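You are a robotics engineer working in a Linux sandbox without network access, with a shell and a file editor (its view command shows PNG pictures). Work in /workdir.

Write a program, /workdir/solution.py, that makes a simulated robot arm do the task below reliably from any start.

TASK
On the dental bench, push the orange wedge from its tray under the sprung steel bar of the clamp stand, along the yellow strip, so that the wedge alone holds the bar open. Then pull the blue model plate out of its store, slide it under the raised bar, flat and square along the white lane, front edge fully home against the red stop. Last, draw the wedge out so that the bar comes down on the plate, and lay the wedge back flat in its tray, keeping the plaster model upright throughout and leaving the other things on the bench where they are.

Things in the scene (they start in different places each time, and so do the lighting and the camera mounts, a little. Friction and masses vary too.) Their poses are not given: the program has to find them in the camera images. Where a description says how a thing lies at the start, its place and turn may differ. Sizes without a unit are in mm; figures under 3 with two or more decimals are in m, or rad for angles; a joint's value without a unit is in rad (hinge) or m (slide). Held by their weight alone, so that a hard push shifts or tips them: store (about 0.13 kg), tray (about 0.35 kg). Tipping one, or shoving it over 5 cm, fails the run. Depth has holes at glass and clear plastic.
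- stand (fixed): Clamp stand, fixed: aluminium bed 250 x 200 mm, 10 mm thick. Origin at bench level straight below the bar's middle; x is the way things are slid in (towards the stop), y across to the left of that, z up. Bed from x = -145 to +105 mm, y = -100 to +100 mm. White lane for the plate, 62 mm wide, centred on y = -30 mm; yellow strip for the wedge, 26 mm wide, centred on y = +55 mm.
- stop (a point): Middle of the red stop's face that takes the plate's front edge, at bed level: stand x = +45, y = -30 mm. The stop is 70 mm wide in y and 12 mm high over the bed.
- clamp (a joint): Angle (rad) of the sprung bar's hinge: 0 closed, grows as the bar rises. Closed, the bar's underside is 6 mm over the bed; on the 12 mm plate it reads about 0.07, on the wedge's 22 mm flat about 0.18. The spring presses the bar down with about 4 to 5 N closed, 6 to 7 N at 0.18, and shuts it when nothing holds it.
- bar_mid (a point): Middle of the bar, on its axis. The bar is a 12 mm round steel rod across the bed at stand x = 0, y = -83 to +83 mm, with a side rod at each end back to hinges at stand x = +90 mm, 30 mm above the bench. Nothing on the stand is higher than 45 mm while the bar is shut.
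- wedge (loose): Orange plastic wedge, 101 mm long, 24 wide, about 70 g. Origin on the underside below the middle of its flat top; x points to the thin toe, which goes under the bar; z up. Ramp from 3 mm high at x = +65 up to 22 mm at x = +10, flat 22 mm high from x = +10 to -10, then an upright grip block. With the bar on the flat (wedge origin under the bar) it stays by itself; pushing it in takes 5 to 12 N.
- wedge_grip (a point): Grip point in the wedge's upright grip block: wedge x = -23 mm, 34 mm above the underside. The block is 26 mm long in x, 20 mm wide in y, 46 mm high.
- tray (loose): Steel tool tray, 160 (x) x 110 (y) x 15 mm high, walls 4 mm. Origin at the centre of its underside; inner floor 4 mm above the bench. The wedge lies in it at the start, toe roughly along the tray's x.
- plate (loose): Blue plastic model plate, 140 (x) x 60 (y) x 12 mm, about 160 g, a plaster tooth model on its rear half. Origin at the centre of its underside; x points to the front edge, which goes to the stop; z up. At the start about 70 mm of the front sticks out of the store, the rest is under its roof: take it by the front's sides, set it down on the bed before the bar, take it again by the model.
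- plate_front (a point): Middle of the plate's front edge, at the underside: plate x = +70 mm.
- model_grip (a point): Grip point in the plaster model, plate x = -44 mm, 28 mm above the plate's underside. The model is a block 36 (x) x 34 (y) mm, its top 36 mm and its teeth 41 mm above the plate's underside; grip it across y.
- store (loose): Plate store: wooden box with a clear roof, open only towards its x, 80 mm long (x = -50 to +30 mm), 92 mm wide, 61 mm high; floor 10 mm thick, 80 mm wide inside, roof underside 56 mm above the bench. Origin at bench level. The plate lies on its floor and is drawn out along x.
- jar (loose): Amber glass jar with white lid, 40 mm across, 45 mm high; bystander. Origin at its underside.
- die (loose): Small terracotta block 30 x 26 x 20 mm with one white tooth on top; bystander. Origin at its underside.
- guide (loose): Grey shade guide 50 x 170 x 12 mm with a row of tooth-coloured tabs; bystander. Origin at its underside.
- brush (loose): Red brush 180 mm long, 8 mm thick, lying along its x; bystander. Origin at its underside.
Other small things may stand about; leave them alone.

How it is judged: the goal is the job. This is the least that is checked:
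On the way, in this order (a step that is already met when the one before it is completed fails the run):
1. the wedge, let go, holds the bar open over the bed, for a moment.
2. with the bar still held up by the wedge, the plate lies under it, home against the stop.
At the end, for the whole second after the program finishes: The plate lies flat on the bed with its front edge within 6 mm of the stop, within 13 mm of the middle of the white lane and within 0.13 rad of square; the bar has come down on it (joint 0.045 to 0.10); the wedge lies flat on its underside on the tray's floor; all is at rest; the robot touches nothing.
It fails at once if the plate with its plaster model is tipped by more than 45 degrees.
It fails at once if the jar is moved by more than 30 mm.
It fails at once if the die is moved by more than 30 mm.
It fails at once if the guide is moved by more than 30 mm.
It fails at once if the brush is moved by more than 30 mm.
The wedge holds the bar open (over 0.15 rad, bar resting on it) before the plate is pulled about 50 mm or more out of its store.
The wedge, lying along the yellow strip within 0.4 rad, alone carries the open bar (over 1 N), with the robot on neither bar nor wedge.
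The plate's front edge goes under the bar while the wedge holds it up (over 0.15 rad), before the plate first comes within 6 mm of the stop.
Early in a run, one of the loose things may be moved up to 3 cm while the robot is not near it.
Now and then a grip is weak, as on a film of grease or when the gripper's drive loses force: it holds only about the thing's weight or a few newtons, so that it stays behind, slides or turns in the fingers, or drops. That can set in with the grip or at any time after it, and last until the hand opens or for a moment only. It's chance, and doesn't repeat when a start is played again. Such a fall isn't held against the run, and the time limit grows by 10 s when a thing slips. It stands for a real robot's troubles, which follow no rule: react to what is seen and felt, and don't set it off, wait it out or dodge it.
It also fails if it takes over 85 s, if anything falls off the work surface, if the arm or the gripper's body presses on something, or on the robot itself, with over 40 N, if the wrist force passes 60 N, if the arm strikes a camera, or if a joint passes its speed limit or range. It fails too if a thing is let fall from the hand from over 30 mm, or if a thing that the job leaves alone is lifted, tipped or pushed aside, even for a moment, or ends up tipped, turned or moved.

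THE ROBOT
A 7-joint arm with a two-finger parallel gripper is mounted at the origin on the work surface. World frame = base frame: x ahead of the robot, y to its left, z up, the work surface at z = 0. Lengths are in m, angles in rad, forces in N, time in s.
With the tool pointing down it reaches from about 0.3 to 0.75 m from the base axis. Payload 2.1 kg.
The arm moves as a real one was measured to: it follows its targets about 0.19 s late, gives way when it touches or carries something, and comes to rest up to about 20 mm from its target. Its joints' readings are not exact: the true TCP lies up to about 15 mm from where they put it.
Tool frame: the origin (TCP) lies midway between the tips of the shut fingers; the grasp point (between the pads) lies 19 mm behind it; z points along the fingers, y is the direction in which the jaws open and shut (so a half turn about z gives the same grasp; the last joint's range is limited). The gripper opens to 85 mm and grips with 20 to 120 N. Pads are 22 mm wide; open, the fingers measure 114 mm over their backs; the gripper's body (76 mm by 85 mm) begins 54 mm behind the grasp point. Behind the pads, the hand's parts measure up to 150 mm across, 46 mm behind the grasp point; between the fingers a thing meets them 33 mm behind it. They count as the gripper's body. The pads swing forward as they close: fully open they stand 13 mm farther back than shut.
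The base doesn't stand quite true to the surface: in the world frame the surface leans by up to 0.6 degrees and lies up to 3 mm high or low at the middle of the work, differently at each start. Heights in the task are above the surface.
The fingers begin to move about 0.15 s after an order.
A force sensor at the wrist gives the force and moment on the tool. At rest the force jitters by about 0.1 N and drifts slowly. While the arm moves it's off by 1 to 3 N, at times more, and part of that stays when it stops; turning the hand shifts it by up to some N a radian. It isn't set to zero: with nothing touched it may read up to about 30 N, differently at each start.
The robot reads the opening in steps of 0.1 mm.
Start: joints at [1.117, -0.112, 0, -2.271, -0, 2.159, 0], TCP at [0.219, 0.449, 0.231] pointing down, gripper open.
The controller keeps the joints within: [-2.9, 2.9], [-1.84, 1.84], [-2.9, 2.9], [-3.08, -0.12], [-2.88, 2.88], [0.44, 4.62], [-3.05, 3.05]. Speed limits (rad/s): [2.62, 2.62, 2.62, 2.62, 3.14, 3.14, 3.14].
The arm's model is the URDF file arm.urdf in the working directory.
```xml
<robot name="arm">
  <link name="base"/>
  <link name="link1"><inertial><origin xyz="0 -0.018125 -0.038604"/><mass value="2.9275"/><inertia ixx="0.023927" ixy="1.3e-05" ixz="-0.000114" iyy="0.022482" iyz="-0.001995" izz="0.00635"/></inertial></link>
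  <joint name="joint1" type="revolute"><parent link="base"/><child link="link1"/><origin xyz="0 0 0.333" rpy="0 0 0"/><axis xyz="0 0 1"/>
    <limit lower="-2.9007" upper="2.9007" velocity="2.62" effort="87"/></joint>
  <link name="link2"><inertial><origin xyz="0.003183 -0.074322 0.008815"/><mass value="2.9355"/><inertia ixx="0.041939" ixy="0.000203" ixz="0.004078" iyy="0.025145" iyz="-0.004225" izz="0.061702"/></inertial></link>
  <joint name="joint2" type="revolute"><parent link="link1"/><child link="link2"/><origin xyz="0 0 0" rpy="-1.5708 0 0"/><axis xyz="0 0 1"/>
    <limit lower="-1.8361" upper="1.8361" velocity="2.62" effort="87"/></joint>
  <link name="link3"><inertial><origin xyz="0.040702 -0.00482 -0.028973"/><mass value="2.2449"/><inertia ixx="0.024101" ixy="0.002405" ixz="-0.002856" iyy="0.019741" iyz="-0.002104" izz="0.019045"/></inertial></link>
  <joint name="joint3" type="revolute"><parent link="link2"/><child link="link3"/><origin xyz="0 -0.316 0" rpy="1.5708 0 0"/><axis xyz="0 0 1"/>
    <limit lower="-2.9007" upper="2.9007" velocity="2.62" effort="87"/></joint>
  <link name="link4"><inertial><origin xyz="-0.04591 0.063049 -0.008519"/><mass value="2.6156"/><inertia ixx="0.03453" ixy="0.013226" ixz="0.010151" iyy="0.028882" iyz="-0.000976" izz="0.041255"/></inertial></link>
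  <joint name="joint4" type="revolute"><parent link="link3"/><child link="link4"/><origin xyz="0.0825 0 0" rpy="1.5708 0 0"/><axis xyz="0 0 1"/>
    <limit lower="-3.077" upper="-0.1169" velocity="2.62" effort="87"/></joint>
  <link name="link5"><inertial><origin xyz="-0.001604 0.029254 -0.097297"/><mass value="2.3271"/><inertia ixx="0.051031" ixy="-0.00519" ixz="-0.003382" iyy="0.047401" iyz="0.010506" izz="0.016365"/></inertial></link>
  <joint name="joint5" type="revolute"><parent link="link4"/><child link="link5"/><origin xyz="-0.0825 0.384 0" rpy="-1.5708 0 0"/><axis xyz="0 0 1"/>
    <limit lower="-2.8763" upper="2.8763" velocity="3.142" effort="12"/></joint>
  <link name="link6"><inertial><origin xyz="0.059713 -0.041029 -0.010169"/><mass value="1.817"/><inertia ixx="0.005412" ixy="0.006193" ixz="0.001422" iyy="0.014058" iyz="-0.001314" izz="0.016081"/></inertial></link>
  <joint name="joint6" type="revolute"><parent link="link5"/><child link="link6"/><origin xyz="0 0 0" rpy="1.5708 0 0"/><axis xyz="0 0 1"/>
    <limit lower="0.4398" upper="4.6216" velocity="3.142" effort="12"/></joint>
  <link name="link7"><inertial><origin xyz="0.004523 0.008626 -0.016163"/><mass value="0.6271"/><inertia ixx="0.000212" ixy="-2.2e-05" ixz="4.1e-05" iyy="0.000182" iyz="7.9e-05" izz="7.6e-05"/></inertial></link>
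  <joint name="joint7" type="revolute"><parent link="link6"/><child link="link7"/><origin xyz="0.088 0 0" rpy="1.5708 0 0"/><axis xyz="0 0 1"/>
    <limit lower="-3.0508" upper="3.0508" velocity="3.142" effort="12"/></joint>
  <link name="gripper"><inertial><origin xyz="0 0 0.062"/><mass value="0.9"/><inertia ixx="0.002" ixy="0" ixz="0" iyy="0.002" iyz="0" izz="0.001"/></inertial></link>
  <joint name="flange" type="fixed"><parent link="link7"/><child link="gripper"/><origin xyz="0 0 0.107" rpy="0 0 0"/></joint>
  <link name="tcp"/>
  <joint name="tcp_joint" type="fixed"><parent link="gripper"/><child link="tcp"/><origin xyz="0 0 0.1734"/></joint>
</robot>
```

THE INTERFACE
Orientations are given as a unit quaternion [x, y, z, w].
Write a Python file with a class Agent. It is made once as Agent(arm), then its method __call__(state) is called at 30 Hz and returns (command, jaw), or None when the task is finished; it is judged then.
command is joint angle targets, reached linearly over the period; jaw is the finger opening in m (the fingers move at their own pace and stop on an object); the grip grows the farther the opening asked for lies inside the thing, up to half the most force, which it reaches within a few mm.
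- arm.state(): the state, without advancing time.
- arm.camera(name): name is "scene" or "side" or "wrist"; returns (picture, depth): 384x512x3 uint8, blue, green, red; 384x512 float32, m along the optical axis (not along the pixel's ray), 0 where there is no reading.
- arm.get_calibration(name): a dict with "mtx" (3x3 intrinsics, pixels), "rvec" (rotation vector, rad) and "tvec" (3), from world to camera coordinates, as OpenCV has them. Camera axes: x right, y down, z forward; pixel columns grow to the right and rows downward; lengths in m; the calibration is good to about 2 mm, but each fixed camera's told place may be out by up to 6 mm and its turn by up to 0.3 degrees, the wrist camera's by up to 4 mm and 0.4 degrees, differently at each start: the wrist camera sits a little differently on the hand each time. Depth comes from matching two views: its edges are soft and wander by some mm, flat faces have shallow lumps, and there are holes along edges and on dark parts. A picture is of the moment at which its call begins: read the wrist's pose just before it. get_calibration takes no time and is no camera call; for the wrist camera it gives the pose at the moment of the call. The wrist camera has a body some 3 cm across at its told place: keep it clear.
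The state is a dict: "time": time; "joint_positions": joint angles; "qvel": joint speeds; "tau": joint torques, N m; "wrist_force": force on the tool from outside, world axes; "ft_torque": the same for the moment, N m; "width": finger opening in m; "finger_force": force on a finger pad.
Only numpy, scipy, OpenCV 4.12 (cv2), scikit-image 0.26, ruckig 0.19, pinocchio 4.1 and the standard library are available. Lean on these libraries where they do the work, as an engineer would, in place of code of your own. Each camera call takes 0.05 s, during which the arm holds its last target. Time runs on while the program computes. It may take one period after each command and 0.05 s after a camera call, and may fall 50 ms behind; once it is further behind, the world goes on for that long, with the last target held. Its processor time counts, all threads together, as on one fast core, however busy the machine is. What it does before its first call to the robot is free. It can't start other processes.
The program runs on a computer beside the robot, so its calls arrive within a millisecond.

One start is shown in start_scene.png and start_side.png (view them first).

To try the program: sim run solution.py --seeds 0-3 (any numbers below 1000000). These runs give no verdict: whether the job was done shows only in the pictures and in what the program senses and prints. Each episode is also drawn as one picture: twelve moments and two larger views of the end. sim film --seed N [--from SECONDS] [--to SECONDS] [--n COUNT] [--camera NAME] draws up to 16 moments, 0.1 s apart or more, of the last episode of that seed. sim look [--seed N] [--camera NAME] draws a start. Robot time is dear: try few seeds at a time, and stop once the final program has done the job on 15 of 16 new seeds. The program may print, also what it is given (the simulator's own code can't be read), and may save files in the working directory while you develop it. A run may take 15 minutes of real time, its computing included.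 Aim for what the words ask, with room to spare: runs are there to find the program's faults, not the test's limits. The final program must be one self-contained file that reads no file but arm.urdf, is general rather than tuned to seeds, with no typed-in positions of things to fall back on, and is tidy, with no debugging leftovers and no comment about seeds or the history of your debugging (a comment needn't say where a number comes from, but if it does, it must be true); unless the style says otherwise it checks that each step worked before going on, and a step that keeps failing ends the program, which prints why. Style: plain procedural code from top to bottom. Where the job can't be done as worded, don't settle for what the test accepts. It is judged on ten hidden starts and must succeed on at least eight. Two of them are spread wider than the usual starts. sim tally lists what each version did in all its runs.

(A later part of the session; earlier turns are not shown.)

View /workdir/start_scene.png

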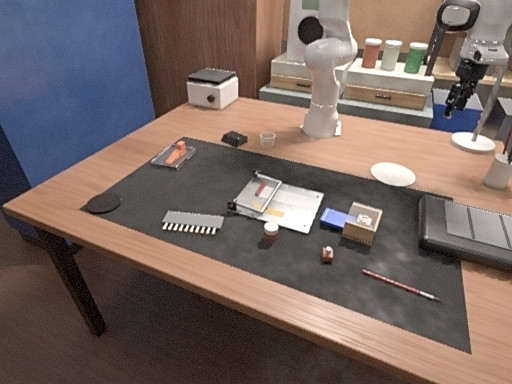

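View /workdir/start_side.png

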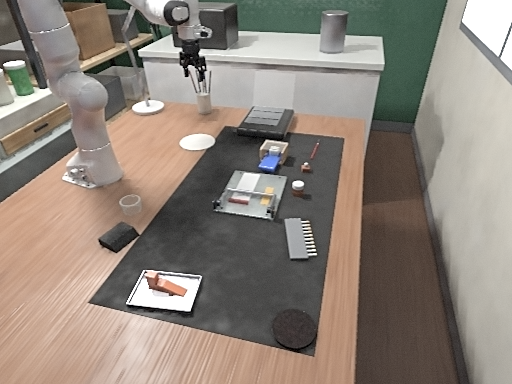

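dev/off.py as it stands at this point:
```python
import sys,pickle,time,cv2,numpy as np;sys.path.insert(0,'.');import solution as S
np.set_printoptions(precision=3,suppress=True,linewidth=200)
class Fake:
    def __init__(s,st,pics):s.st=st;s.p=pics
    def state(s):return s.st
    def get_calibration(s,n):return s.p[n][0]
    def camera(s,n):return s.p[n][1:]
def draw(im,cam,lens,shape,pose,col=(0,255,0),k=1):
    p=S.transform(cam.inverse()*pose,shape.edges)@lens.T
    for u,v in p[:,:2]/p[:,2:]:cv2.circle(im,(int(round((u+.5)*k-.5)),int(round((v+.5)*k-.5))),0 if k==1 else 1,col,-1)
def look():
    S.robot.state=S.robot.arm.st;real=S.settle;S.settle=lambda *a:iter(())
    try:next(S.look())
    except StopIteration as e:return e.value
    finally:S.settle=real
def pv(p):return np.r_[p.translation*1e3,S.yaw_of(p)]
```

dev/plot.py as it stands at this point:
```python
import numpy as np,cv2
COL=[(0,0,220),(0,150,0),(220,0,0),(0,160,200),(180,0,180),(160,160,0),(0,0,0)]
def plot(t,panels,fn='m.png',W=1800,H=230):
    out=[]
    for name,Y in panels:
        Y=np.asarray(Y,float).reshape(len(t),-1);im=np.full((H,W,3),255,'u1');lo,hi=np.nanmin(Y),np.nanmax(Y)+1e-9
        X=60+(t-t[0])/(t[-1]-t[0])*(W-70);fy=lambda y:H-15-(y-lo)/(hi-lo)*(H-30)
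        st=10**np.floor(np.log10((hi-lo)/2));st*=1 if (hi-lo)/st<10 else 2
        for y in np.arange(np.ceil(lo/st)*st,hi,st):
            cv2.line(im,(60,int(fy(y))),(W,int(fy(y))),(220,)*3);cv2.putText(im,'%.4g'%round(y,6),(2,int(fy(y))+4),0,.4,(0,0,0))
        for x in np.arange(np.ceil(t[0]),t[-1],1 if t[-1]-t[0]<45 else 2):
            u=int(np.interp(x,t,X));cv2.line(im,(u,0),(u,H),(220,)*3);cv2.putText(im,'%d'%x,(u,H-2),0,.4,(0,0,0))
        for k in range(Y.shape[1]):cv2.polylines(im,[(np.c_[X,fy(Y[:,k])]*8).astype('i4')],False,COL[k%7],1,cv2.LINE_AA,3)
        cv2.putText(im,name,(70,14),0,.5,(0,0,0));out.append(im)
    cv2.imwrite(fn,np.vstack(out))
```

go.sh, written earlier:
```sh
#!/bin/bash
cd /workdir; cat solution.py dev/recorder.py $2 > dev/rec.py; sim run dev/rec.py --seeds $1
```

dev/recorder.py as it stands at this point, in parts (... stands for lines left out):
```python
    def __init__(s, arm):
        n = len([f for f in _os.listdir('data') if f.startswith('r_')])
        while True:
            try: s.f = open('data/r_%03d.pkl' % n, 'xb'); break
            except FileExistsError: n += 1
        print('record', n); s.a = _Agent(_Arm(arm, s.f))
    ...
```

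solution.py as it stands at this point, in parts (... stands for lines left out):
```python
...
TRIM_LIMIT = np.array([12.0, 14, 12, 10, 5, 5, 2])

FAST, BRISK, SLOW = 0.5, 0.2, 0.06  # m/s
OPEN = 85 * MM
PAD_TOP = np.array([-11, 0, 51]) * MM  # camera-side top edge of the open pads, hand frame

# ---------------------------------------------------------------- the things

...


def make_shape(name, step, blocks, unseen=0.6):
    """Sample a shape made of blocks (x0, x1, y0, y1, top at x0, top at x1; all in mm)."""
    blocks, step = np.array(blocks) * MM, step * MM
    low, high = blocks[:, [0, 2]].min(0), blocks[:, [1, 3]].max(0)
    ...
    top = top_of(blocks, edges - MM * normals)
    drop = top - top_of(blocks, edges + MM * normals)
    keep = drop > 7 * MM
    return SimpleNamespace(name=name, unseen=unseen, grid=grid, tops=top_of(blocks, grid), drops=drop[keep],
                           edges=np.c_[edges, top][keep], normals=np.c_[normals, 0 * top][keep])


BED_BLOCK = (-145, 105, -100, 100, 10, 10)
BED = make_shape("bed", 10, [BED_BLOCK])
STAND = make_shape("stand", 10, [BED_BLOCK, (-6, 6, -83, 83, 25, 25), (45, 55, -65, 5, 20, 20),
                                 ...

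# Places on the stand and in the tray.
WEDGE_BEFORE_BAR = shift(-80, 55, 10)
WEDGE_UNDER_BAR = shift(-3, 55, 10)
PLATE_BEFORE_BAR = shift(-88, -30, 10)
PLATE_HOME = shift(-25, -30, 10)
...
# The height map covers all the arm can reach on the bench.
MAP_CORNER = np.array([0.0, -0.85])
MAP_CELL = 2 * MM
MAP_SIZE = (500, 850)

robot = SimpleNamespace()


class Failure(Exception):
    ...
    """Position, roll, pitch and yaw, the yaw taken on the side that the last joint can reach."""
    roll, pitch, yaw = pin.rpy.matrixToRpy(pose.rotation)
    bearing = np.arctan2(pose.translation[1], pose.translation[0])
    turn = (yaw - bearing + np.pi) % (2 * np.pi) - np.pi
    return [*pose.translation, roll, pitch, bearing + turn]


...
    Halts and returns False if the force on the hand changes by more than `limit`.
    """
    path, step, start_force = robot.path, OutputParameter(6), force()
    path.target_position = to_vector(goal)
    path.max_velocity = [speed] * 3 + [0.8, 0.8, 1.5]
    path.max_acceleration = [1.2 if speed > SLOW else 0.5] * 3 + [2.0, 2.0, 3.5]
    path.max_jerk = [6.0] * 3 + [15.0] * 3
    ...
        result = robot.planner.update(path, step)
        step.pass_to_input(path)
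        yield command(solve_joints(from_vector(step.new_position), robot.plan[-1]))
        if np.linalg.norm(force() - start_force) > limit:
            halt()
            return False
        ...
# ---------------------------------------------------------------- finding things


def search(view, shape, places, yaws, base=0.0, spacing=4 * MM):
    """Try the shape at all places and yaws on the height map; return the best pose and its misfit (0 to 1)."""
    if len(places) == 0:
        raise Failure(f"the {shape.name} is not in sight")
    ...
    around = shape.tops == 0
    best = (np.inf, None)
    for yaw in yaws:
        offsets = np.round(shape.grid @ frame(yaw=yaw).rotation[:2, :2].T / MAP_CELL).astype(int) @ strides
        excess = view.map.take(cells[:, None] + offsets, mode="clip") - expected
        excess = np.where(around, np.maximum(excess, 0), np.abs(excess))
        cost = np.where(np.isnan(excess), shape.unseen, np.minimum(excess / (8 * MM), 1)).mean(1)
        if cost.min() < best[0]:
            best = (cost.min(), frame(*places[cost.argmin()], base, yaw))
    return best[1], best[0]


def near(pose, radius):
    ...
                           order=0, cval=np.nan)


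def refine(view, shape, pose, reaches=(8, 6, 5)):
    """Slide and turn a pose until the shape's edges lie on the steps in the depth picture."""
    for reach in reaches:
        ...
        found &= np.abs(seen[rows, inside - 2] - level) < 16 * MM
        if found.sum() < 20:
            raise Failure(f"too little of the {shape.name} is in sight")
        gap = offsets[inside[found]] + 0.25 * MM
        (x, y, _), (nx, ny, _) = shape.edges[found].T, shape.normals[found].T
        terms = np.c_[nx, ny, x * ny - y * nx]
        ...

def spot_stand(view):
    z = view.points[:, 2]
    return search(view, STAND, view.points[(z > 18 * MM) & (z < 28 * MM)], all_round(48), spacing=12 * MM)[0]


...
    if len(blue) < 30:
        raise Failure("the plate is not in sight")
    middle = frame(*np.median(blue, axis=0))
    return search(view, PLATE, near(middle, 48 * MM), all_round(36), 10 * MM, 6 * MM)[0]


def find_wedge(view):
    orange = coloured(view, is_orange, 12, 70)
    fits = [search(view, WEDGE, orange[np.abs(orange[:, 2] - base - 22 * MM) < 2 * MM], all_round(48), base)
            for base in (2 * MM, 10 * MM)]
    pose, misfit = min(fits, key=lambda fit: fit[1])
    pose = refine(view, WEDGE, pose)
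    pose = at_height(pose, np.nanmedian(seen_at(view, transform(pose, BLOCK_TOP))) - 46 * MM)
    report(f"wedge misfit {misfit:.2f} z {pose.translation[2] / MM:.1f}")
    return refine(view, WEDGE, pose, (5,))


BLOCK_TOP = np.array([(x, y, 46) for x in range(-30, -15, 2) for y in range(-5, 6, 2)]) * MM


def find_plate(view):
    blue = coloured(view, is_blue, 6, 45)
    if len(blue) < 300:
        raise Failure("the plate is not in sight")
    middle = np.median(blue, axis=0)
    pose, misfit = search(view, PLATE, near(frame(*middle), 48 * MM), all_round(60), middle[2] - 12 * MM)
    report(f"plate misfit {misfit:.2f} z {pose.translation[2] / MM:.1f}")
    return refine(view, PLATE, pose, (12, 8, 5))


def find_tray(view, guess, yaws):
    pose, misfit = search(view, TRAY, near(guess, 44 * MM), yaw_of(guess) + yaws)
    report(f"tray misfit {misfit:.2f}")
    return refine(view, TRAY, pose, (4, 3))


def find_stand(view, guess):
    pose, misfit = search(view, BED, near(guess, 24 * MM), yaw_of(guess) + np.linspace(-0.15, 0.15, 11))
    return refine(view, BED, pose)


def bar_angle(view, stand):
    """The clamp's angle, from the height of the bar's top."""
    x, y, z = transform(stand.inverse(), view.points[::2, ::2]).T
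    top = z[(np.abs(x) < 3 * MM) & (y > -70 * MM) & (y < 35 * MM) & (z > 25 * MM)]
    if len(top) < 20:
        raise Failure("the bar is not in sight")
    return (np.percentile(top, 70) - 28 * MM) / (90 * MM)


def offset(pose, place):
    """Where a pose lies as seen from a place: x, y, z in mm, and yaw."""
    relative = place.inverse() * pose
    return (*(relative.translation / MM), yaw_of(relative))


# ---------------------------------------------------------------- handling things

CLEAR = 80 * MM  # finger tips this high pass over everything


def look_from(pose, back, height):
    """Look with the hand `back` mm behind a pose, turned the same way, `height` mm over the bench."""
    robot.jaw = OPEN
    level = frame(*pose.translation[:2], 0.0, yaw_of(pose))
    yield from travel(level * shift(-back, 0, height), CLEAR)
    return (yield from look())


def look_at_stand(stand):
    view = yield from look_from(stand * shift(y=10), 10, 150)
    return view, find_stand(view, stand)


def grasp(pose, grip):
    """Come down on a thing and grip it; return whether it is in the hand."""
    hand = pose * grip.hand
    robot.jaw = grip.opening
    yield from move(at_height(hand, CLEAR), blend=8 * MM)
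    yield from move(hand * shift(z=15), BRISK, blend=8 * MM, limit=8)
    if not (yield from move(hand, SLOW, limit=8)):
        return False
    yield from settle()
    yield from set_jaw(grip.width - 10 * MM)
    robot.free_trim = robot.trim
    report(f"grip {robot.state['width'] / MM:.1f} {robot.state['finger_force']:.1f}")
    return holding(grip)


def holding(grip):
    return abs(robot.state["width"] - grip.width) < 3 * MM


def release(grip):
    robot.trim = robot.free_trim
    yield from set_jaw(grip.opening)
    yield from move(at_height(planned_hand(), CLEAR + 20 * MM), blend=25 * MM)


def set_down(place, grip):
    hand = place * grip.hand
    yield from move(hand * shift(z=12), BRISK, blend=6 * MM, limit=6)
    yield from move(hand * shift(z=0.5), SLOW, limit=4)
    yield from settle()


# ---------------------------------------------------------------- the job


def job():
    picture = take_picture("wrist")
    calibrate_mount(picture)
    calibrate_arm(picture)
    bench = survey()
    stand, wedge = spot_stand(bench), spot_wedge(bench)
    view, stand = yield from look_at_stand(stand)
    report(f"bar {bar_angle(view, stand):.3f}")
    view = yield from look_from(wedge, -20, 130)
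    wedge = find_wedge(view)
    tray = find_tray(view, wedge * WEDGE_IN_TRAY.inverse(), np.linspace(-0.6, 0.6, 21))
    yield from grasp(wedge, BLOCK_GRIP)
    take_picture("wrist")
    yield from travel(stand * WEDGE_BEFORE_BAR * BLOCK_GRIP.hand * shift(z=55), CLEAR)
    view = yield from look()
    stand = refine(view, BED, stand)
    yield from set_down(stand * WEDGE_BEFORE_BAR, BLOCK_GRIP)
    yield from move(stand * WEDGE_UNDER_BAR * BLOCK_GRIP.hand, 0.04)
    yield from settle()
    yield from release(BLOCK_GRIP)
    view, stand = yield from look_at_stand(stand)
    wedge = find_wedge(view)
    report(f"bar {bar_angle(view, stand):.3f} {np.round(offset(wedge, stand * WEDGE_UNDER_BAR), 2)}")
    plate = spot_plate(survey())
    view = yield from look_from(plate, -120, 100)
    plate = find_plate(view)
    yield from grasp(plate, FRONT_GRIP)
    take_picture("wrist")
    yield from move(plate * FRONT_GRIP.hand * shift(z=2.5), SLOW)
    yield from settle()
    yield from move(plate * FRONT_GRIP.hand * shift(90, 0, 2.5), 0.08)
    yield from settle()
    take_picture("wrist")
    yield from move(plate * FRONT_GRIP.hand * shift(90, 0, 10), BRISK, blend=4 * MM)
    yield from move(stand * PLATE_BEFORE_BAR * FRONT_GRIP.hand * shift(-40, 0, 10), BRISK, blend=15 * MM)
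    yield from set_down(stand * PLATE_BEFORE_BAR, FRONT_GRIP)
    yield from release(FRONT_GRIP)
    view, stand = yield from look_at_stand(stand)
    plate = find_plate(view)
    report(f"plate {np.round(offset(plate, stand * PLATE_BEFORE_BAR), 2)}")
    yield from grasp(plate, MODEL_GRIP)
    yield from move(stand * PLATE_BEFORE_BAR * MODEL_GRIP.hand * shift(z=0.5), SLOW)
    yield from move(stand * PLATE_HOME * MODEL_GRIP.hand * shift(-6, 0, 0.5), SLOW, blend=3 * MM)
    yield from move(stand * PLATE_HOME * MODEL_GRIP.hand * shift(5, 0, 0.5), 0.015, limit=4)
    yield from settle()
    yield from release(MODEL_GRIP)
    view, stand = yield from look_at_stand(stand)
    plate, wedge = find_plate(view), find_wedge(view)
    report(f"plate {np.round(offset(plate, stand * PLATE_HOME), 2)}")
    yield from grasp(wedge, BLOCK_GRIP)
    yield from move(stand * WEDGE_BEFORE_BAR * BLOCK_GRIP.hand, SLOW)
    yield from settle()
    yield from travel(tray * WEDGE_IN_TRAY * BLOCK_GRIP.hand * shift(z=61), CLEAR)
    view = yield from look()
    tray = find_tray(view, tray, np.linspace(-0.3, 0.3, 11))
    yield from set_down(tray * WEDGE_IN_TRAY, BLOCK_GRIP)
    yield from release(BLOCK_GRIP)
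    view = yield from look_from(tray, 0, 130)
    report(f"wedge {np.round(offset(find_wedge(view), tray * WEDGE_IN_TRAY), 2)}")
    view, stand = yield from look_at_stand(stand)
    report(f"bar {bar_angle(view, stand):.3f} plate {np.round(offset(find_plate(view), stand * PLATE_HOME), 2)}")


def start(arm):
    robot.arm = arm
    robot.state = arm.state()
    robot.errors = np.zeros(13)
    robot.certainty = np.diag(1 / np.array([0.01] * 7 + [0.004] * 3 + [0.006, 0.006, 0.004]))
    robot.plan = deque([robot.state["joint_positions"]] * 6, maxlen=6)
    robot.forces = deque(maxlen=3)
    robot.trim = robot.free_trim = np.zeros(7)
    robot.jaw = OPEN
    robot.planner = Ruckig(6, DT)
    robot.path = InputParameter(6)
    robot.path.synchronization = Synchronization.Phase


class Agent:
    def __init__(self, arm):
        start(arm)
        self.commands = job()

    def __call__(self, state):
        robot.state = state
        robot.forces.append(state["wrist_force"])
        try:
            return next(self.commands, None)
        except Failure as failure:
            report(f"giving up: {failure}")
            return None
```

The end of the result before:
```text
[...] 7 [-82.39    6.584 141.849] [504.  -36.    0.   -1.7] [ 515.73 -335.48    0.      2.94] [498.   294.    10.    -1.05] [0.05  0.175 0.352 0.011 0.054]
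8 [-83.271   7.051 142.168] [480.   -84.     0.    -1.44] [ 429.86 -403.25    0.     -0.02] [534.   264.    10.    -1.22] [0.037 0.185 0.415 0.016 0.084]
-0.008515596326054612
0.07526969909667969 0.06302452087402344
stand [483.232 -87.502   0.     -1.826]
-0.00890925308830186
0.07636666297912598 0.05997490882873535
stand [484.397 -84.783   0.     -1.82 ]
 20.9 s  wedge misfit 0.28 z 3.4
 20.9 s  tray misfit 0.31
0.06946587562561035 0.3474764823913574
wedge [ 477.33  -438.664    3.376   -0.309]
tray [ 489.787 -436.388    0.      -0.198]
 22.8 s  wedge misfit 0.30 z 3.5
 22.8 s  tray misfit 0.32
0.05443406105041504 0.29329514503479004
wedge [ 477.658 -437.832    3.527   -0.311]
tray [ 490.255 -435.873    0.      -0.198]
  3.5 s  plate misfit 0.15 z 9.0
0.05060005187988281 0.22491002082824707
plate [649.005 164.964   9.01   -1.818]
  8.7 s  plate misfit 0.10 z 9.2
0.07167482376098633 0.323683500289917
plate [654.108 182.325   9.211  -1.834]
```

```bash
cd /workdir; python3 - <<'E'
s=open('solution.py').read()
s=s.replace("return refine(view, PLATE, pose, (12, 8, 5))","return refine(view, PLATE, pose, (20, 12, 8, 5))")
open('solution.py','w').write(s)
E
OMP_NUM_THREADS=1 python3 dev/t1.py | tail -6; dev/go.sh 0
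```

```text
  3.5 s  plate misfit 0.15 z 9.0
0.04679679870605469 0.2910745143890381
plate [654.19  182.914   9.01   -1.83 ]
  8.7 s  plate misfit 0.10 z 9.2
0.062117576599121094 0.26511645317077637
plate [654.138 182.347   9.211  -1.835]
seed 0: ran (16.95 s, 0.22 s of it while the program computed)
  peaks (forces smoothed over 0.04 s; joint_speed as a share of its limit): {'wrist_N': 6.27, 'joint_speed': 0.69}
  printed:
    record 1
      3.1 s  bar -0.008
      5.1 s  wedge misfit 0.28 z 3.4
      5.1 s  tray misfit 0.29
      7.4 s  grip 19.2 58.8
     15.6 s  wedge misfit 0.43 z 9.2
     15.6 s  giving up: the bar is not in sight
seed 0 drawn, picture: /workdir/pics/film_12_0.png
1 run
```

```bash
cd /workdir; cat > dev/show.py <<'E'
import sys;sys.path.insert(0,'dev');from off import *;from plot import plot
def load(n):
    f=open('data/r_%03d.pkl'%n,'rb');T=[];P=[]
    while True:
        try:r=pickle.load(f)
        except Exception:break
        (T if r[0]=='tick' else P).append(r[1:])
    return T,P
if __name__=='__main__':
    T,P=load(int(sys.argv[1]));a,b=map(float,sys.argv[2:4]) if len(sys.argv)>2 else (0,999)
    T=[x for x in T if a<=x[0]['time']<=b];P=[p for p in P if a<=p[1]['time']<=b and p[0]=='wrist']
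    t=np.array([x[0]['time'] for x in T]);H=[S.hand_pose(x[0]['joint_positions'],x[4]) for x in T];G=[S.hand_pose(x[3],x[4]) for x in T]
    E=np.array([h.rotation.T@(h.translation-g.translation)*1e3 for h,g in zip(H,G)]);R=np.array([S.pin.log3(g.rotation.T@h.rotation)*1e3 for h,g in zip(H,G)])
    F=np.array([h.rotation.T@x[0]['wrist_force'] for h,x in zip(H,T)])
    plot(t,[('err hand xyz mm',E.clip(-12,12)),('rot mrad',R.clip(-40,40)),('z',[h.translation[2]*1e3 for h in H]),('F hand',F-F[0]),('width,jaw,ff',[[x[0]['width']*1e3,x[2]*1e3,x[0]['finger_force']] for x in T]),('trim',[x[5] for x in T])])
    I=[]
    for p in P:
        im=p[3].copy();cv2.putText(im,'%.1f'%p[1]['time'],(5,20),0,.7,(0,255,255),2);I.append(im)
    while len(I)%4 or not I:I.append(np.zeros((384,512,3),'u1'))
    cv2.imwrite('m2.png',np.vstack([np.hstack(I[k:k+4]) for k in range(0,len(I),4)]))
E
python3 dev/show.py 1
```

View /workdir/m.png

View /workdir/m2.png

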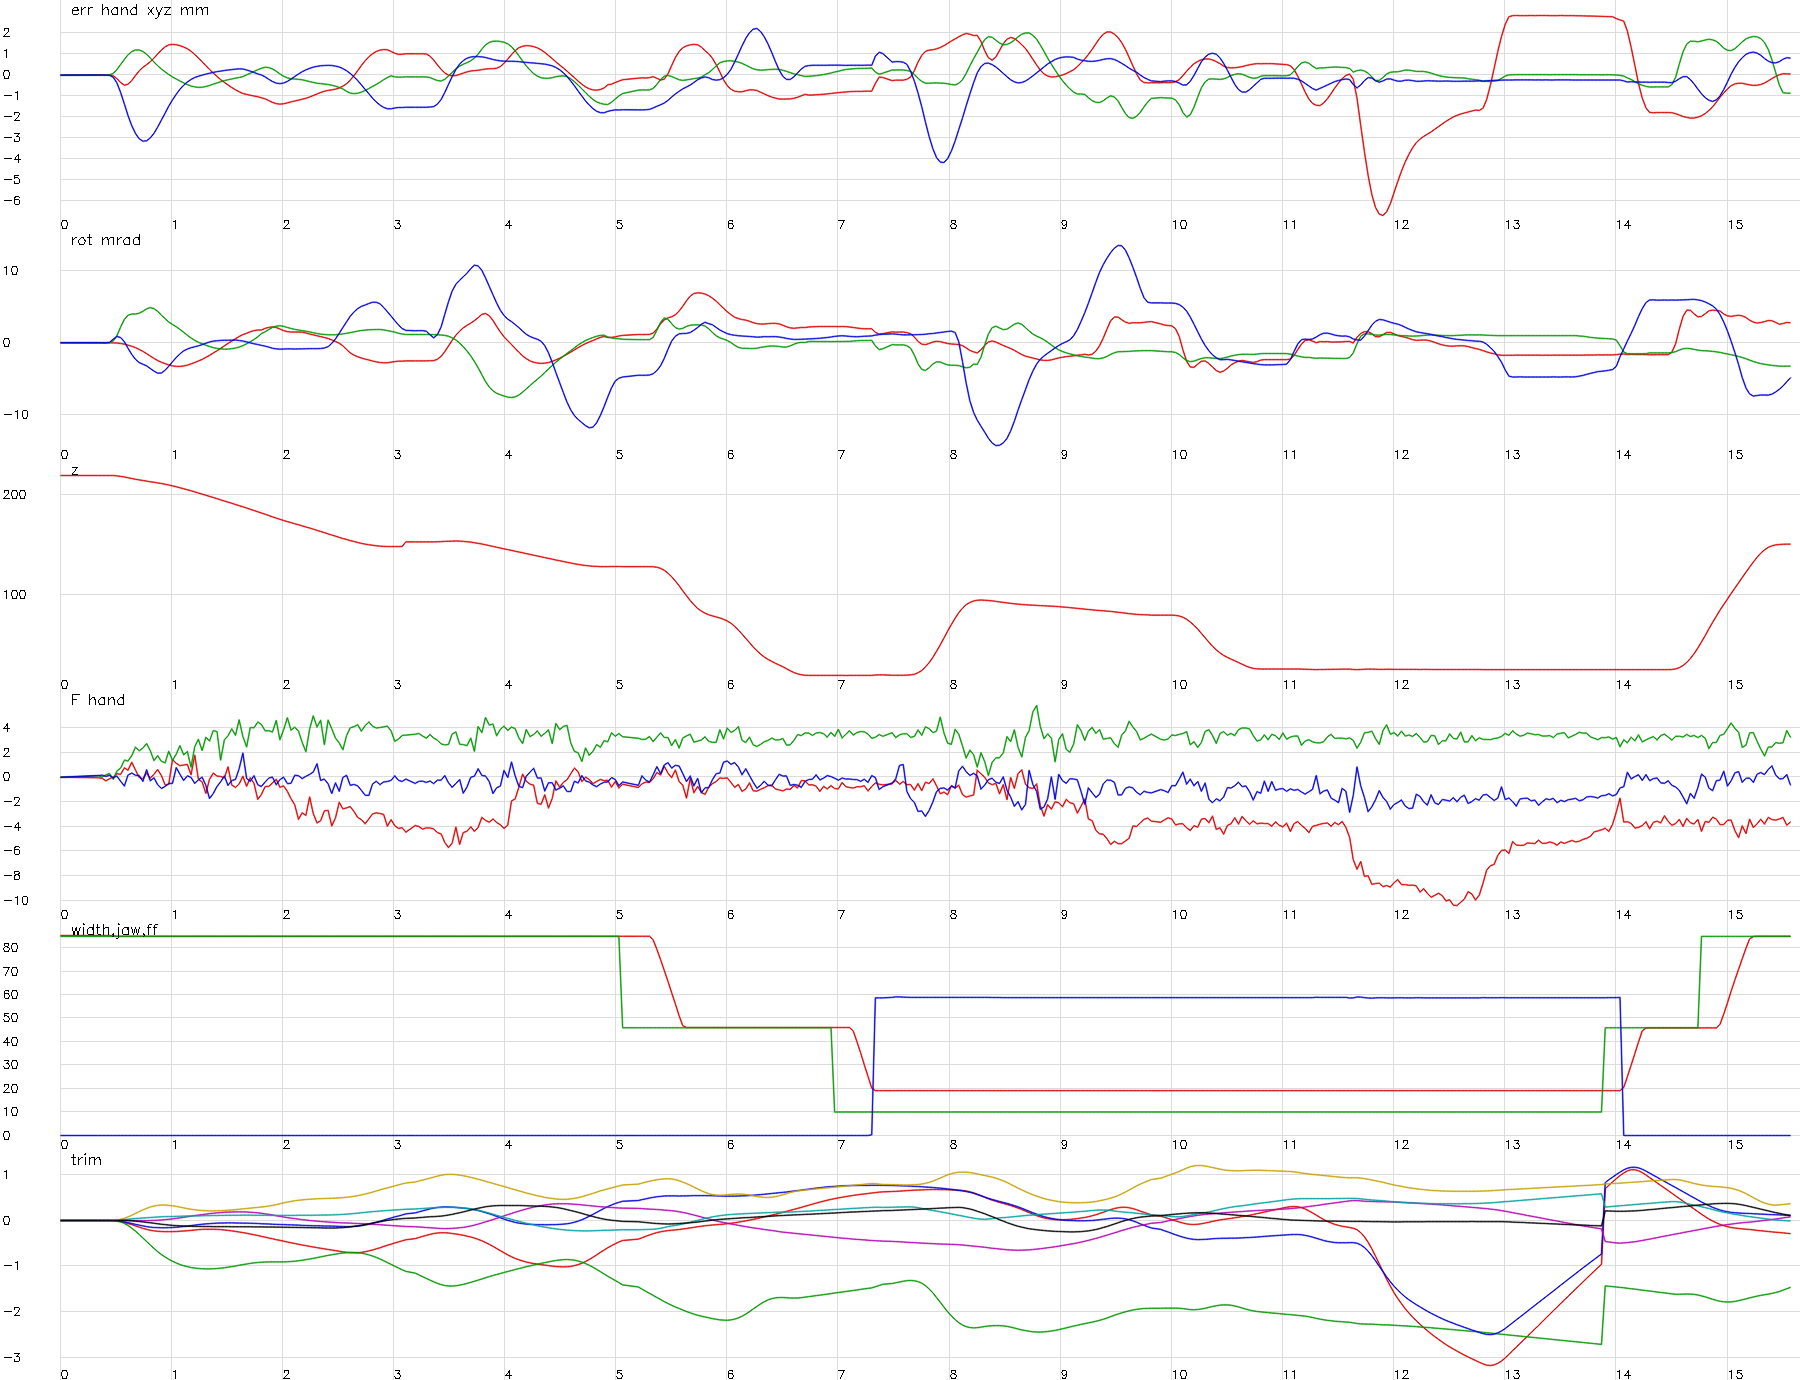

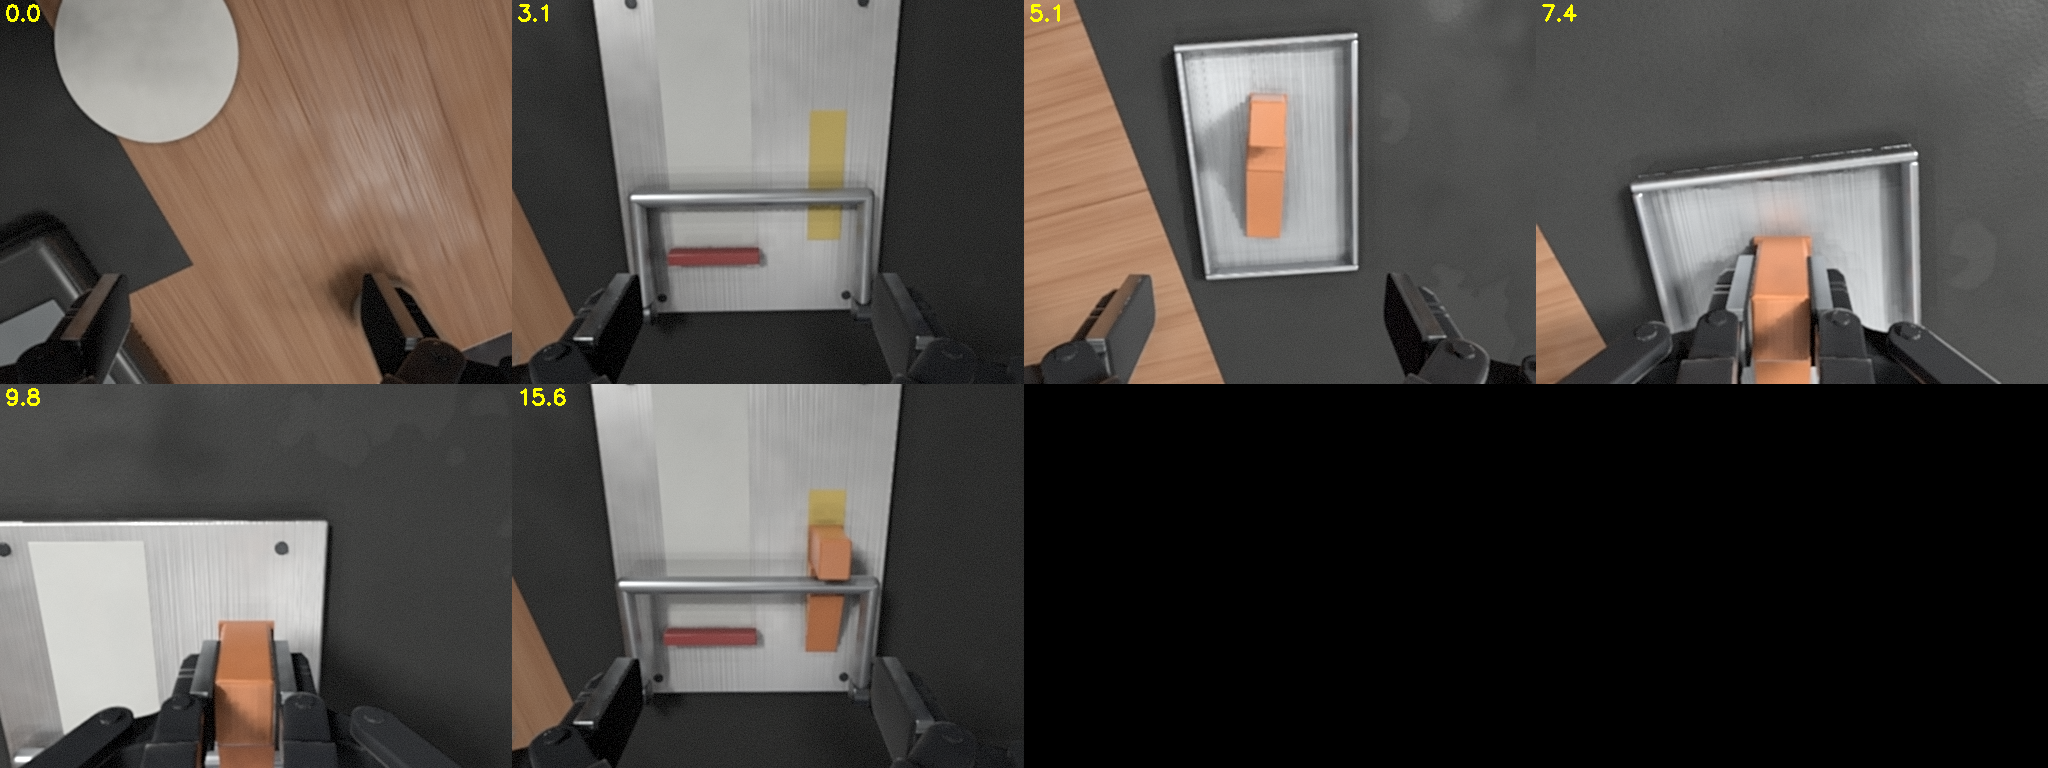

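```bash
cd /workdir; python3 - <<'E'
s=open('solution.py').read()
def rep(a,b):
    global s
    assert a in s,a
    s=s.replace(a,b)
def between(a,b,new):
    global s
    i=s.index(a);j=s.index(b,i);s=s[:i]+new+s[j:]
rep('''    """Sample a shape made of blocks (x0, x1, y0, y1, top at x0, top at x1; all in mm)."""''','''    """Sample the top and the edges of a shape made of blocks (x0, x1, y0, y1, top at x0, top at x1; mm).

    `unseen` is the misfit, 0 to 1, that a search counts for a part of it that is hidden.
    """''')
between('    return SimpleNamespace(name=name','BED_BLOCK =','''    tops = top_of(blocks, grid)
    around = [top_of(blocks, grid + side) for side in 3 * MM * np.r_[np.eye(2), -np.eye(2)]]
    flat = (tops > 0) & (np.ptp(around, axis=0) < 3 * MM)
    return SimpleNamespace(name=name, blocks=blocks, unseen=unseen, grid=grid, tops=tops,
                           faces=np.c_[grid, tops][flat], drops=drop[keep],
                           edges=np.c_[edges, top][keep], normals=np.c_[normals, 0 * top][keep])


''')
rep("WEDGE_UNDER_BAR = shift(-3,","WEDGE_UNDER_BAR = shift(-4,")
rep('''    turn = (yaw - bearing + np.pi) % (2 * np.pi) - np.pi
    return [*pose.translation, roll, pitch, bearing + turn]''','''    turn = (yaw - bearing + np.pi) % (2 * np.pi) - np.pi
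    return [*pose.translation, roll, pitch, bearing + np.clip(turn, -2.93, 2.93)]''')
rep('''    path.target_position = to_vector(goal)
''','''    start_yaw = path.current_position[5]
    path.target_position = to_vector(goal)
''')
rep('''        if np.linalg.norm(force() - start_force) > limit:''','''        drift = 15 * abs(step.new_position[5] - start_yaw)  # turning shifts the sensor's zero
        if np.linalg.norm(force() - start_force) > limit + drift:''')
rep("def search(view, shape, places, yaws, base=0.0, spacing=4 * MM):\n    \"\"\"Try the shape at all places and yaws on the height map; return the best pose and its misfit (0 to 1).\"\"\"",
"def search(view, shape, places, yaws, base=0.0, spacing=4 * MM, anchor=0.0):\n    \"\"\"The pose at which a shape best fits the height map, its point x = `anchor` on one of the places.\"\"\"")
rep("np.round(shape.grid @ frame(yaw=yaw).rotation[:2, :2].T / MAP_CELL).astype(int) @ strides","(shape.grid - (anchor, 0)) @ frame(yaw=yaw).rotation[:2, :2].T\n        offsets = np.round(offsets / MAP_CELL).astype(int) @ strides")
rep("    return best[1], best[0]\n","    return best[1] * frame(-anchor)\n")
rep("spacing=12 * MM)[0]","spacing=12 * MM)");rep("10 * MM, 6 * MM)[0]","10 * MM, 6 * MM)")
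rep('''def refine(view, shape, pose, reaches=(8, 6, 5)):''','''def fit_top(view, shape, pose, may_tilt=False):
    """Raise a pose, and tilt it if it clearly leans, until the shape's top lies on what is seen."""
    faces = transform(pose, shape.faces)
    gap = seen_at(view, faces) - faces[:, 2]
    found = np.abs(gap) < 15 * MM
    if found.sum() < 10:
        raise Failure(f"too little of the {shape.name} is in sight")
    gap, (x, y, _) = gap[found], shape.faces[found].T
    if may_tilt:
        rise, roll, pitch = least_squares(lambda s: (s[0] + s[1] * y - s[2] * x - gap) / MM,
                                          [np.median(gap), 0, 0], loss="cauchy", x_scale=(MM, 0.03, 0.03)).x
        if np.hypot(roll, pitch) > 0.04:
            return pose * from_vector([0, 0, rise, roll, pitch, 0])
    return frame(z=np.median(gap)) * pose


def fit_edges(view, shape, pose, reaches):''')
rep("gap = offsets[inside[found]] + 0.25 * MM","gap = offsets[inside[found]] - EDGE_SPREAD")
rep("MAP_SIZE = (500, 850)\n","MAP_SIZE = (500, 850)\nEDGE_SPREAD = 0.4 * MM  # things look this much wider in the wrist camera's depth\n")
between("def find_wedge(view):","def bar_angle",'''def find_wedge(view):
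    """The wedge, found by the top of its grip block."""
    groups = blobs(coloured(view, is_orange, 21, 90))
    if not groups:
        raise Failure("the wedge is not in sight")
    orange = max(groups, key=lambda group: len(group) * np.percentile(group[:, 2], 90) ** 3)
    top = np.percentile(orange[:, 2], 90)
    if top < 40 * MM:
        raise Failure("the wedge does not stand upright")
    block = orange[orange[:, 2] > top - 3 * MM]
    pose = search(view, WEDGE, block, all_round(48), top - 46 * MM, anchor=-23 * MM)
    pose = fit_top(view, WEDGE, fit_edges(view, WEDGE, pose, (8, 6)), may_tilt=True)
    return fit_edges(view, WEDGE, pose, (5,))


def find_plate(view):
    blue = coloured(view, is_blue, 6, 45)
    if len(blue) < 300:
        raise Failure("the plate is not in sight")
    middle = np.median(blue, axis=0)
    pose = search(view, PLATE, near(frame(*middle), 48 * MM), all_round(48), middle[2] - 12 * MM)
    pose = fit_edges(view, PLATE, fit_top(view, PLATE, pose, may_tilt=True), (20, 12, 8))
    return fit_edges(view, PLATE, fit_top(view, PLATE, pose), (5,))


def find_tray(view, guess, turn):
    pose = search(view, TRAY, near(guess, 44 * MM), yaw_of(guess) + np.arange(-turn, turn, 0.06))
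    return fit_top(view, TRAY, fit_edges(view, TRAY, pose, (4, 4, 3)))


def find_stand(view, guess):
    pose = search(view, BED, near(guess, 24 * MM), yaw_of(guess) + np.linspace(-0.15, 0.15, 11))
    return fit_top(view, BED, fit_edges(view, BED, pose, (8, 6, 5)))


def find_in_hand(picture, shape, colour, end):
    """A held thing's pose in the hand frame, or None. Between flat pads it can only slide and pitch.

    It is placed by its top and by its end at x = `end`.
    """
    mask = cv2.erode(colour(picture.hsv).astype(np.uint8), np.ones((3, 3))) > 0
    points = transform(robot.mount, picture.local[mask])
    points = points[(np.abs(points[:, 1]) < 6 * MM) & (np.abs(points[:, 2]) < 70 * MM)]
    if len(points) < 200:
        return None
    points = points[::len(points) // 200]
    best = (np.inf, None)
    for pitch in np.arange(-0.7, 1.4, 0.02):
        x, _, z = transform(frame(pitch=-pitch), points).T
        slide = np.percentile(x, 99 if end > 0 else 5) - end
        rise = np.percentile(z, 90) - shape.blocks[0, 4]
        x, z = x - slide, z - rise
        gap = np.minimum(np.abs(x - end), np.abs(z - top_of(shape.blocks, np.c_[x, 0 * x])))
        cost = np.minimum(gap, 4 * MM).mean()
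        if cost < best[0]:
            best = (cost, frame(pitch=pitch) * frame(slide, 0.0, rise))
    return best[1]


''')
between("def offset(pose, place):","class Agent",'''def offset(pose, place):
    """Where a pose lies as seen from a place: x, y, z in mm, then yaw and tilt."""
    relative = place.inverse() * pose
    return (*(relative.translation / MM), yaw_of(relative), np.arccos(min(relative.rotation[2, 2], 1)))


def lies_at(pose, place, along, across, yaw):
    """Whether a thing lies flat at a place, within the given mm and rad."""
    return bool(np.all(np.abs(offset(pose, place)) < (along, across, 3, yaw, 0.06)))


def over_stand(pose):
    x, y, *_ = offset(pose, scene.stand)
    return -175 < x < 60 and abs(y) < 100


# ---------------------------------------------------------------- looking for things


def level(pose):
    return frame(*pose.translation[:2], 0.0, yaw_of(pose))


def look_from(pose):
    robot.jaw = OPEN
    yield from travel(pose, CLEAR)
    return (yield from look())


def look_at_stand():
    view = yield from look_from(level(scene.stand) * shift(-55, 10, 150))
    scene.stand = find_stand(view, scene.stand)
    return view


def locate(guess, viewpoint, find, spot):
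    """Find a thing with the wrist camera; if it is not at the guess, ask the fixed cameras where to look."""
    for tries_left in (2, 1, 0):
        if guess is None:
            guess = spot(survey())
        if over_stand(guess):
            view = yield from look_at_stand()
        else:
            view = yield from look_from(level(guess) * viewpoint)
        try:
            pose = find(view)
        except Failure:
            if not tries_left:
                raise
            guess = None
            continue
        x, y, _, yaw, _ = offset(pose, guess)
        well_seen = over_stand(pose) if over_stand(guess) else np.hypot(x, y) < 45 and abs(yaw) < 0.7
        if well_seen or not tries_left:
            return view, pose
        guess = pose


def locate_wedge(guess):
    return locate(guess, shift(10, 0, 130), find_wedge, spot_wedge)


def locate_plate(guess):
    return locate(guess, shift(115, 0, 110), find_plate, spot_plate)


# ---------------------------------------------------------------- handling things


def holding(grip):
    return abs(robot.state["width"] - grip.width) < 3 * MM


def grasp(pose, grip):
    """Come down on a thing and grip it; return whether it is in the hand."""
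    hand = pose * grip.hand
    robot.jaw = grip.opening
    yield from move(at_height(hand, CLEAR), blend=8 * MM)
    if not ((yield from move(hand * shift(z=15), BRISK, blend=8 * MM, limit=8))
            and (yield from move(hand, SLOW, limit=8))):
        report("the fingers met something on the way down")
        return False
    yield from settle()
    yield from set_jaw(grip.width - 10 * MM)
    if not holding(grip):
        report(f"the fingers closed to {robot.state['width'] / MM:.0f} mm instead of {grip.width / MM:.0f}")
    return holding(grip)


def release(grip):
    yield from set_jaw(grip.opening)
    yield from move(at_height(planned_hand(), CLEAR + 20 * MM), blend=25 * MM)


def slipped(held, grip):
    """Whether a thing's pose in the hand is no longer the one it was gripped with."""
    if held is None:
        report("the thing is no longer in the hand")
        return True
    x, _, z, _, tilt = offset(held.inverse(), grip.hand)
    report(f"in hand {x:.1f} {z:.1f} {tilt:.2f} {robot.state['finger_force']:.0f}")
    if max(abs(x), abs(z)) > 4 or tilt > 0.07:
        report(f"the grip has slipped by {np.hypot(x, z):.0f} mm and {tilt:.2f} rad")
        return True
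    return False


def set_down(hand):
    """Lower the hand to a pose, or until what it holds touches down."""
    if (yield from move(frame(z=12 * MM) * hand, BRISK, blend=6 * MM, limit=6)):
        yield from move(frame(z=0.3 * MM) * hand, SLOW, limit=4)
    yield from settle(patience=0.4)


def slide(hand, speed, limit=25.0):
    """Push or pull along the hand's x until it gets to the pose or is stopped, then stop pushing."""
    trim = robot.trim
    direction = np.sign(offset(hand, planned_hand())[0])
    if (yield from move(hand, speed, limit=limit)):
        for _ in range(30):
            if direction * offset(hand, hand_now())[0] < 1:
                break
            yield from wait(DT)
    robot.trim = trim


def wedge_in_hand(picture):
    return find_in_hand(picture, WEDGE, is_orange, -36 * MM) if holding(BLOCK_GRIP) else None


def put_down_slipped(held, place):
    """Stand a wedge that has moved in the fingers on a place, tilting the hand to make up for it."""
    if held is None:
        return
    hand = held.inverse()
    pitch = np.clip(pin.rpy.matrixToRpy(hand.rotation)[1], -0.6, 0.6)
    grasp_point = hand * shift(z=19)
    hand = place * frame(*grasp_point.translation, pitch=pitch) * shift(z=-19)
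    yield from move(at_height(hand, planned_hand().translation[2]), BRISK)
    yield from set_down(hand)


def carry_wedge(origin, place, find_place):
    """Carry the gripped wedge to a place, which is found anew from above it, and set it down.

    Returns whether it got there firmly held, and where to look for it (None if it fell on the way).
    """
    yield from move(at_height(planned_hand(), CLEAR))
    yield from settle(3 * MM)
    held = wedge_in_hand(take_picture("wrist"))
    if slipped(held, BLOCK_GRIP):
        yield from put_down_slipped(held, origin)
        return False, origin
    yield from move(at_height(place * BLOCK_GRIP.hand, CLEAR))
    view = yield from look()
    held = wedge_in_hand(view)
    if slipped(held, BLOCK_GRIP):
        yield from put_down_slipped(held, place)
        return False, None if held is None else place
    place = find_place(view)
    yield from move(at_height(place * BLOCK_GRIP.hand, CLEAR - 20 * MM), BRISK, blend=10 * MM, limit=6)
    yield from set_down(place * BLOCK_GRIP.hand)
    return holding(BLOCK_GRIP), place


def find_strip(view):
    scene.stand = fit_top(view, BED, fit_edges(view, BED, scene.stand, (8, 6, 5)))
    return scene.stand * WEDGE_BEFORE_BAR


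def find_tray_middle(view):
    scene.tray = find_tray(view, scene.tray, 0.3)
    return scene.tray * WEDGE_IN_TRAY


def carry_height(bench, start, end):
    """A height for the plate's underside that clears the bed and whatever stands between two poses."""
    points = bench.points[bench.points[..., 2] > 12 * MM]
    own = transform(scene.stored.inverse(), points)
    on_stand = transform(scene.stand.inverse(), points)
    points = points[((own[:, 0] > 90 * MM) | (np.abs(own[:, 1]) > 65 * MM))
                    & (top_of(BED.blocks, on_stand[:, :2]) == 0)]
    swept = np.zeros(len(points), bool)
    for share in np.linspace(0, 1, 12):
        x, y, _ = transform(pin.SE3.Interpolate(level(start), level(end), share).inverse(), points).T
        swept |= (np.abs(x) < 80 * MM) & (np.abs(y) < 60 * MM)
    return np.percentile(points[swept, 2], 95) + 15 * MM if swept.sum() > 15 else 18 * MM


def carry_plate(bench, start, grip):
    """Bring the gripped plate low over the bench into line with the lane and set it down before the bar."""
    place = scene.stand * PLATE_BEFORE_BAR
    entry = place * shift(-40)
    height = carry_height(bench, start, entry)
    report(f"carry height {height / MM:.0f}")
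    for pose, blend in ((level(start), 4 * MM), (entry, 12 * MM)):
        if not (yield from move(at_height(pose, height) * grip.hand, BRISK, blend=blend, limit=10)):
            return False
    if holding(grip):
        yield from set_down(place * grip.hand)
    return holding(grip)


# ---------------------------------------------------------------- the job


def find_the_way():
    picture = take_picture("wrist")
    calibrate_mount(picture)
    calibrate_arm(picture)
    bench = survey()
    scene.stand, wedge = spot_stand(bench), spot_wedge(bench)
    yield from look_at_stand()
    view, wedge = yield from locate_wedge(wedge)
    tray = find_tray(view, wedge * WEDGE_IN_TRAY.inverse(), 0.7)
    facing_base = tray.rotation[:, 0] @ tray.translation < 0
    scene.tray = tray * frame(yaw=np.pi) if facing_base else tray
    return wedge


def wedge_bar_open(wedge):
    for _ in range(TRIES):
        guess = wedge
        if (yield from grasp(wedge, BLOCK_GRIP)):
            on_strip = lies_at(wedge, scene.stand * WEDGE_BEFORE_BAR * shift(40), 52, 6, 0.15)
            if not on_strip:
                on_strip, guess = yield from carry_wedge(wedge, scene.stand * WEDGE_BEFORE_BAR, find_strip)
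            if on_strip:
                guess = scene.stand * WEDGE_UNDER_BAR
                yield from slide(guess * BLOCK_GRIP.hand * shift(z=0.3), 0.04)
        yield from release(BLOCK_GRIP)
        view, wedge = yield from locate_wedge(guess)
        report(f"wedge {np.round(offset(wedge, scene.stand * WEDGE_UNDER_BAR), 2)}")
        if lies_at(wedge, scene.stand * WEDGE_UNDER_BAR * shift(2), 7, 6, 0.15):
            angle = bar_angle(view, scene.stand)
            if angle > 0.16:
                report(f"the wedge holds the bar open at {angle:.2f} rad")
                return
    raise Failure("the wedge could not be pushed under the bar")


def fetch_plate(bench, plate):
    """Draw the plate out of the store by its front and lay it before the bar; return where to look for it."""
    if not (yield from grasp(plate, FRONT_GRIP)):
        return plate
    lifted = at_height(level(plate), scene.stored.translation[2] + 2.3 * MM)
    drawn = lifted * shift(90 - offset(plate, scene.stored)[0])
    yield from move(lifted * FRONT_GRIP.hand, SLOW)
    yield from settle(0.7 * MM, patience=0.5)
    yield from move(drawn * FRONT_GRIP.hand, 0.08, limit=8)
    yield from settle(2 * MM)
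    held = find_in_hand(take_picture("wrist"), PLATE, is_blue, 70 * MM) if holding(FRONT_GRIP) else None
    if slipped(held, FRONT_GRIP):
        return plate if held is None else hand_now() * held
    arrived = yield from carry_plate(bench, drawn, FRONT_GRIP)
    return scene.stand * PLATE_BEFORE_BAR if arrived else None


def push_plate_home(bench, plate):
    """Take the plate by the model and slide it to the stop; return where to look for it."""
    if not (yield from grasp(plate, MODEL_GRIP)):
        return plate
    start, home = scene.stand * PLATE_BEFORE_BAR, scene.stand * PLATE_HOME
    if lies_at(plate, start * shift(25), 45, 15, 0.25):
        squared = start * shift(min(offset(plate, start)[0], 50))
        yield from move(squared * MODEL_GRIP.hand * shift(z=0.3), SLOW, limit=10)
    elif not (yield from carry_plate(bench, plate, MODEL_GRIP)):
        return None
    if (yield from move(home * MODEL_GRIP.hand * shift(-5, 0, 0.3), SLOW, blend=3 * MM, limit=10)):
        yield from slide(home * MODEL_GRIP.hand * shift(5, 0, 0.3), 0.015, limit=4)
    return home


def seat_plate():
    bench = survey()
    _, plate = yield from locate_plate(spot_plate(bench))
    scene.stored = plate
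    for _ in range(TRIES + 1):
        x, y, *_ = offset(plate, scene.stored)
        if x < 75 and abs(y) < 50:
            guess = yield from fetch_plate(bench, plate)
            yield from release(FRONT_GRIP)
        else:
            guess = yield from push_plate_home(bench, plate)
            yield from release(MODEL_GRIP)
        view, plate = yield from locate_plate(guess)
        report(f"plate {np.round(offset(plate, scene.stand * PLATE_HOME), 2)}")
        if over_stand(plate) and bar_angle(view, scene.stand) < 0.15:
            raise Failure("the bar came down before the plate was home")
        if lies_at(plate, scene.stand * PLATE_HOME, 2.5, 5, 0.05):
            report("the plate is home against the stop")
            return find_wedge(view)
    raise Failure("the plate could not be brought home")


def return_wedge(wedge):
    for _ in range(TRIES):
        guess = wedge
        if (yield from grasp(wedge, BLOCK_GRIP)):
            if lies_at(wedge, scene.stand * WEDGE_BEFORE_BAR * shift(50), 47, 20, 0.4):
                wedge = guess = scene.stand * WEDGE_BEFORE_BAR
                yield from slide(wedge * BLOCK_GRIP.hand * shift(z=0.3), SLOW)
                yield from settle(3 * MM)
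                clear = not slipped(wedge_in_hand(take_picture("wrist")), BLOCK_GRIP)
            else:
                clear = True
            if clear:
                _, guess = yield from carry_wedge(wedge, scene.tray * WEDGE_IN_TRAY, find_tray_middle)
        yield from release(BLOCK_GRIP)
        view, wedge = yield from locate_wedge(guess)
        report(f"wedge {np.round(offset(wedge, scene.tray * WEDGE_IN_TRAY), 2)}")
        if lies_at(wedge, scene.tray * WEDGE_IN_TRAY, 20, 20, 0.3):
            report("the wedge lies in its tray")
            return
    raise Failure("the wedge could not be put back in its tray")


def check_clamp():
    view = yield from look_at_stand()
    angle, plate = bar_angle(view, scene.stand), find_plate(view)
    x, y, _, yaw, _ = offset(plate, scene.stand * PLATE_HOME)
    state = f"bar at {angle:.3f} rad, plate {-x:.1f} mm from the stop, {y:.1f} mm and {yaw:.3f} rad off the lane"
    if not (0.045 < angle < 0.10 and lies_at(plate, scene.stand * PLATE_HOME, 4, 8, 0.08)):
        raise Failure(f"the plate is not clamped as it should be: {state}")
    report(f"done: {state}")


def job():
    wedge = yield from find_the_way()
    yield from wedge_bar_open(wedge)
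    wedge = yield from seat_plate()
    yield from return_wedge(wedge)
    yield from check_clamp()


def start(arm):
    robot.arm = arm
    robot.state = arm.state()
    robot.errors = np.zeros(13)
    robot.certainty = np.diag(1 / np.array([0.01] * 7 + [0.004] * 3 + [0.006, 0.006, 0.004]))
    robot.plan = deque([robot.state["joint_positions"]] * 6, maxlen=6)
    robot.forces = deque(maxlen=3)
    robot.trim = np.zeros(7)
    robot.jaw = OPEN
    robot.planner = Ruckig(6, DT)
    robot.path = InputParameter(6)
    robot.path.synchronization = Synchronization.Phase


''')
rep("robot = SimpleNamespace()\n","robot = SimpleNamespace()  # the arm's state, plan and calibration\nscene = SimpleNamespace()  # poses of the stand, the tray, and the plate as it lay in the store\n")
rep("OPEN = 85 * MM\n","OPEN = 85 * MM\nCLEAR = 80 * MM  # with the finger tips this high, the hand and the wedge in it pass over everything\n")
open('solution.py','w').write(s)
E
cat > dev/replay.py <<'E'
import sys;sys.path.insert(0,'dev');from show import *
def views(n):
    T,P=load(n);W=[p for p in P if p[0]=='wrist'];A=Fake(W[0][1],{'wrist':W[0][2:5]});S.start(A)
    p=S.take_picture('wrist');S.calibrate_mount(p);S.calibrate_arm(p)
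    for w in W[1:]:
        A.st=w[1];A.p={'wrist':w[2:5]};S.robot.errors=w[5];S.robot.state=w[1];yield w
E
cat > dev/t3.py <<'E'
import sys;sys.path.insert(0,'dev');from replay import *
for w in views(1):
    t=w[1]['time']
    if w[1]['width']<.03:
        h=S.wedge_in_hand(S.take_picture('wrist'));S.slipped(h,S.BLOCK_GRIP)
        if t>9:v=look();print(pv(S.fit_top(v,S.BED,S.fit_edges(v,S.BED,S.frame(.484,-.085,0,-1.82),(8,6,5)))))
    elif t>4:
        v=look();x=S.find_wedge(v);print(t,pv(x),S.offset(x,S.frame())[4])
        if t<6:print(pv(S.find_tray(v,x*S.WEDGE_IN_TRAY.inverse(),.7)))
E
OMP_NUM_THREADS=1 python3 dev/t3.py
```

```text
5.0583 [ 473.764 -440.113    3.534   -0.319] 0.0
[ 486.631 -438.714   -0.443   -0.203]
  7.4 s  in hand -0.7 -0.3 0.00 59
  9.8 s  in hand -0.7 -0.1 0.00 59
[482.236 -82.577  -0.468  -1.815]
15.6 [536.    -95.653   9.247  -1.796] 0.059037486912966446
```

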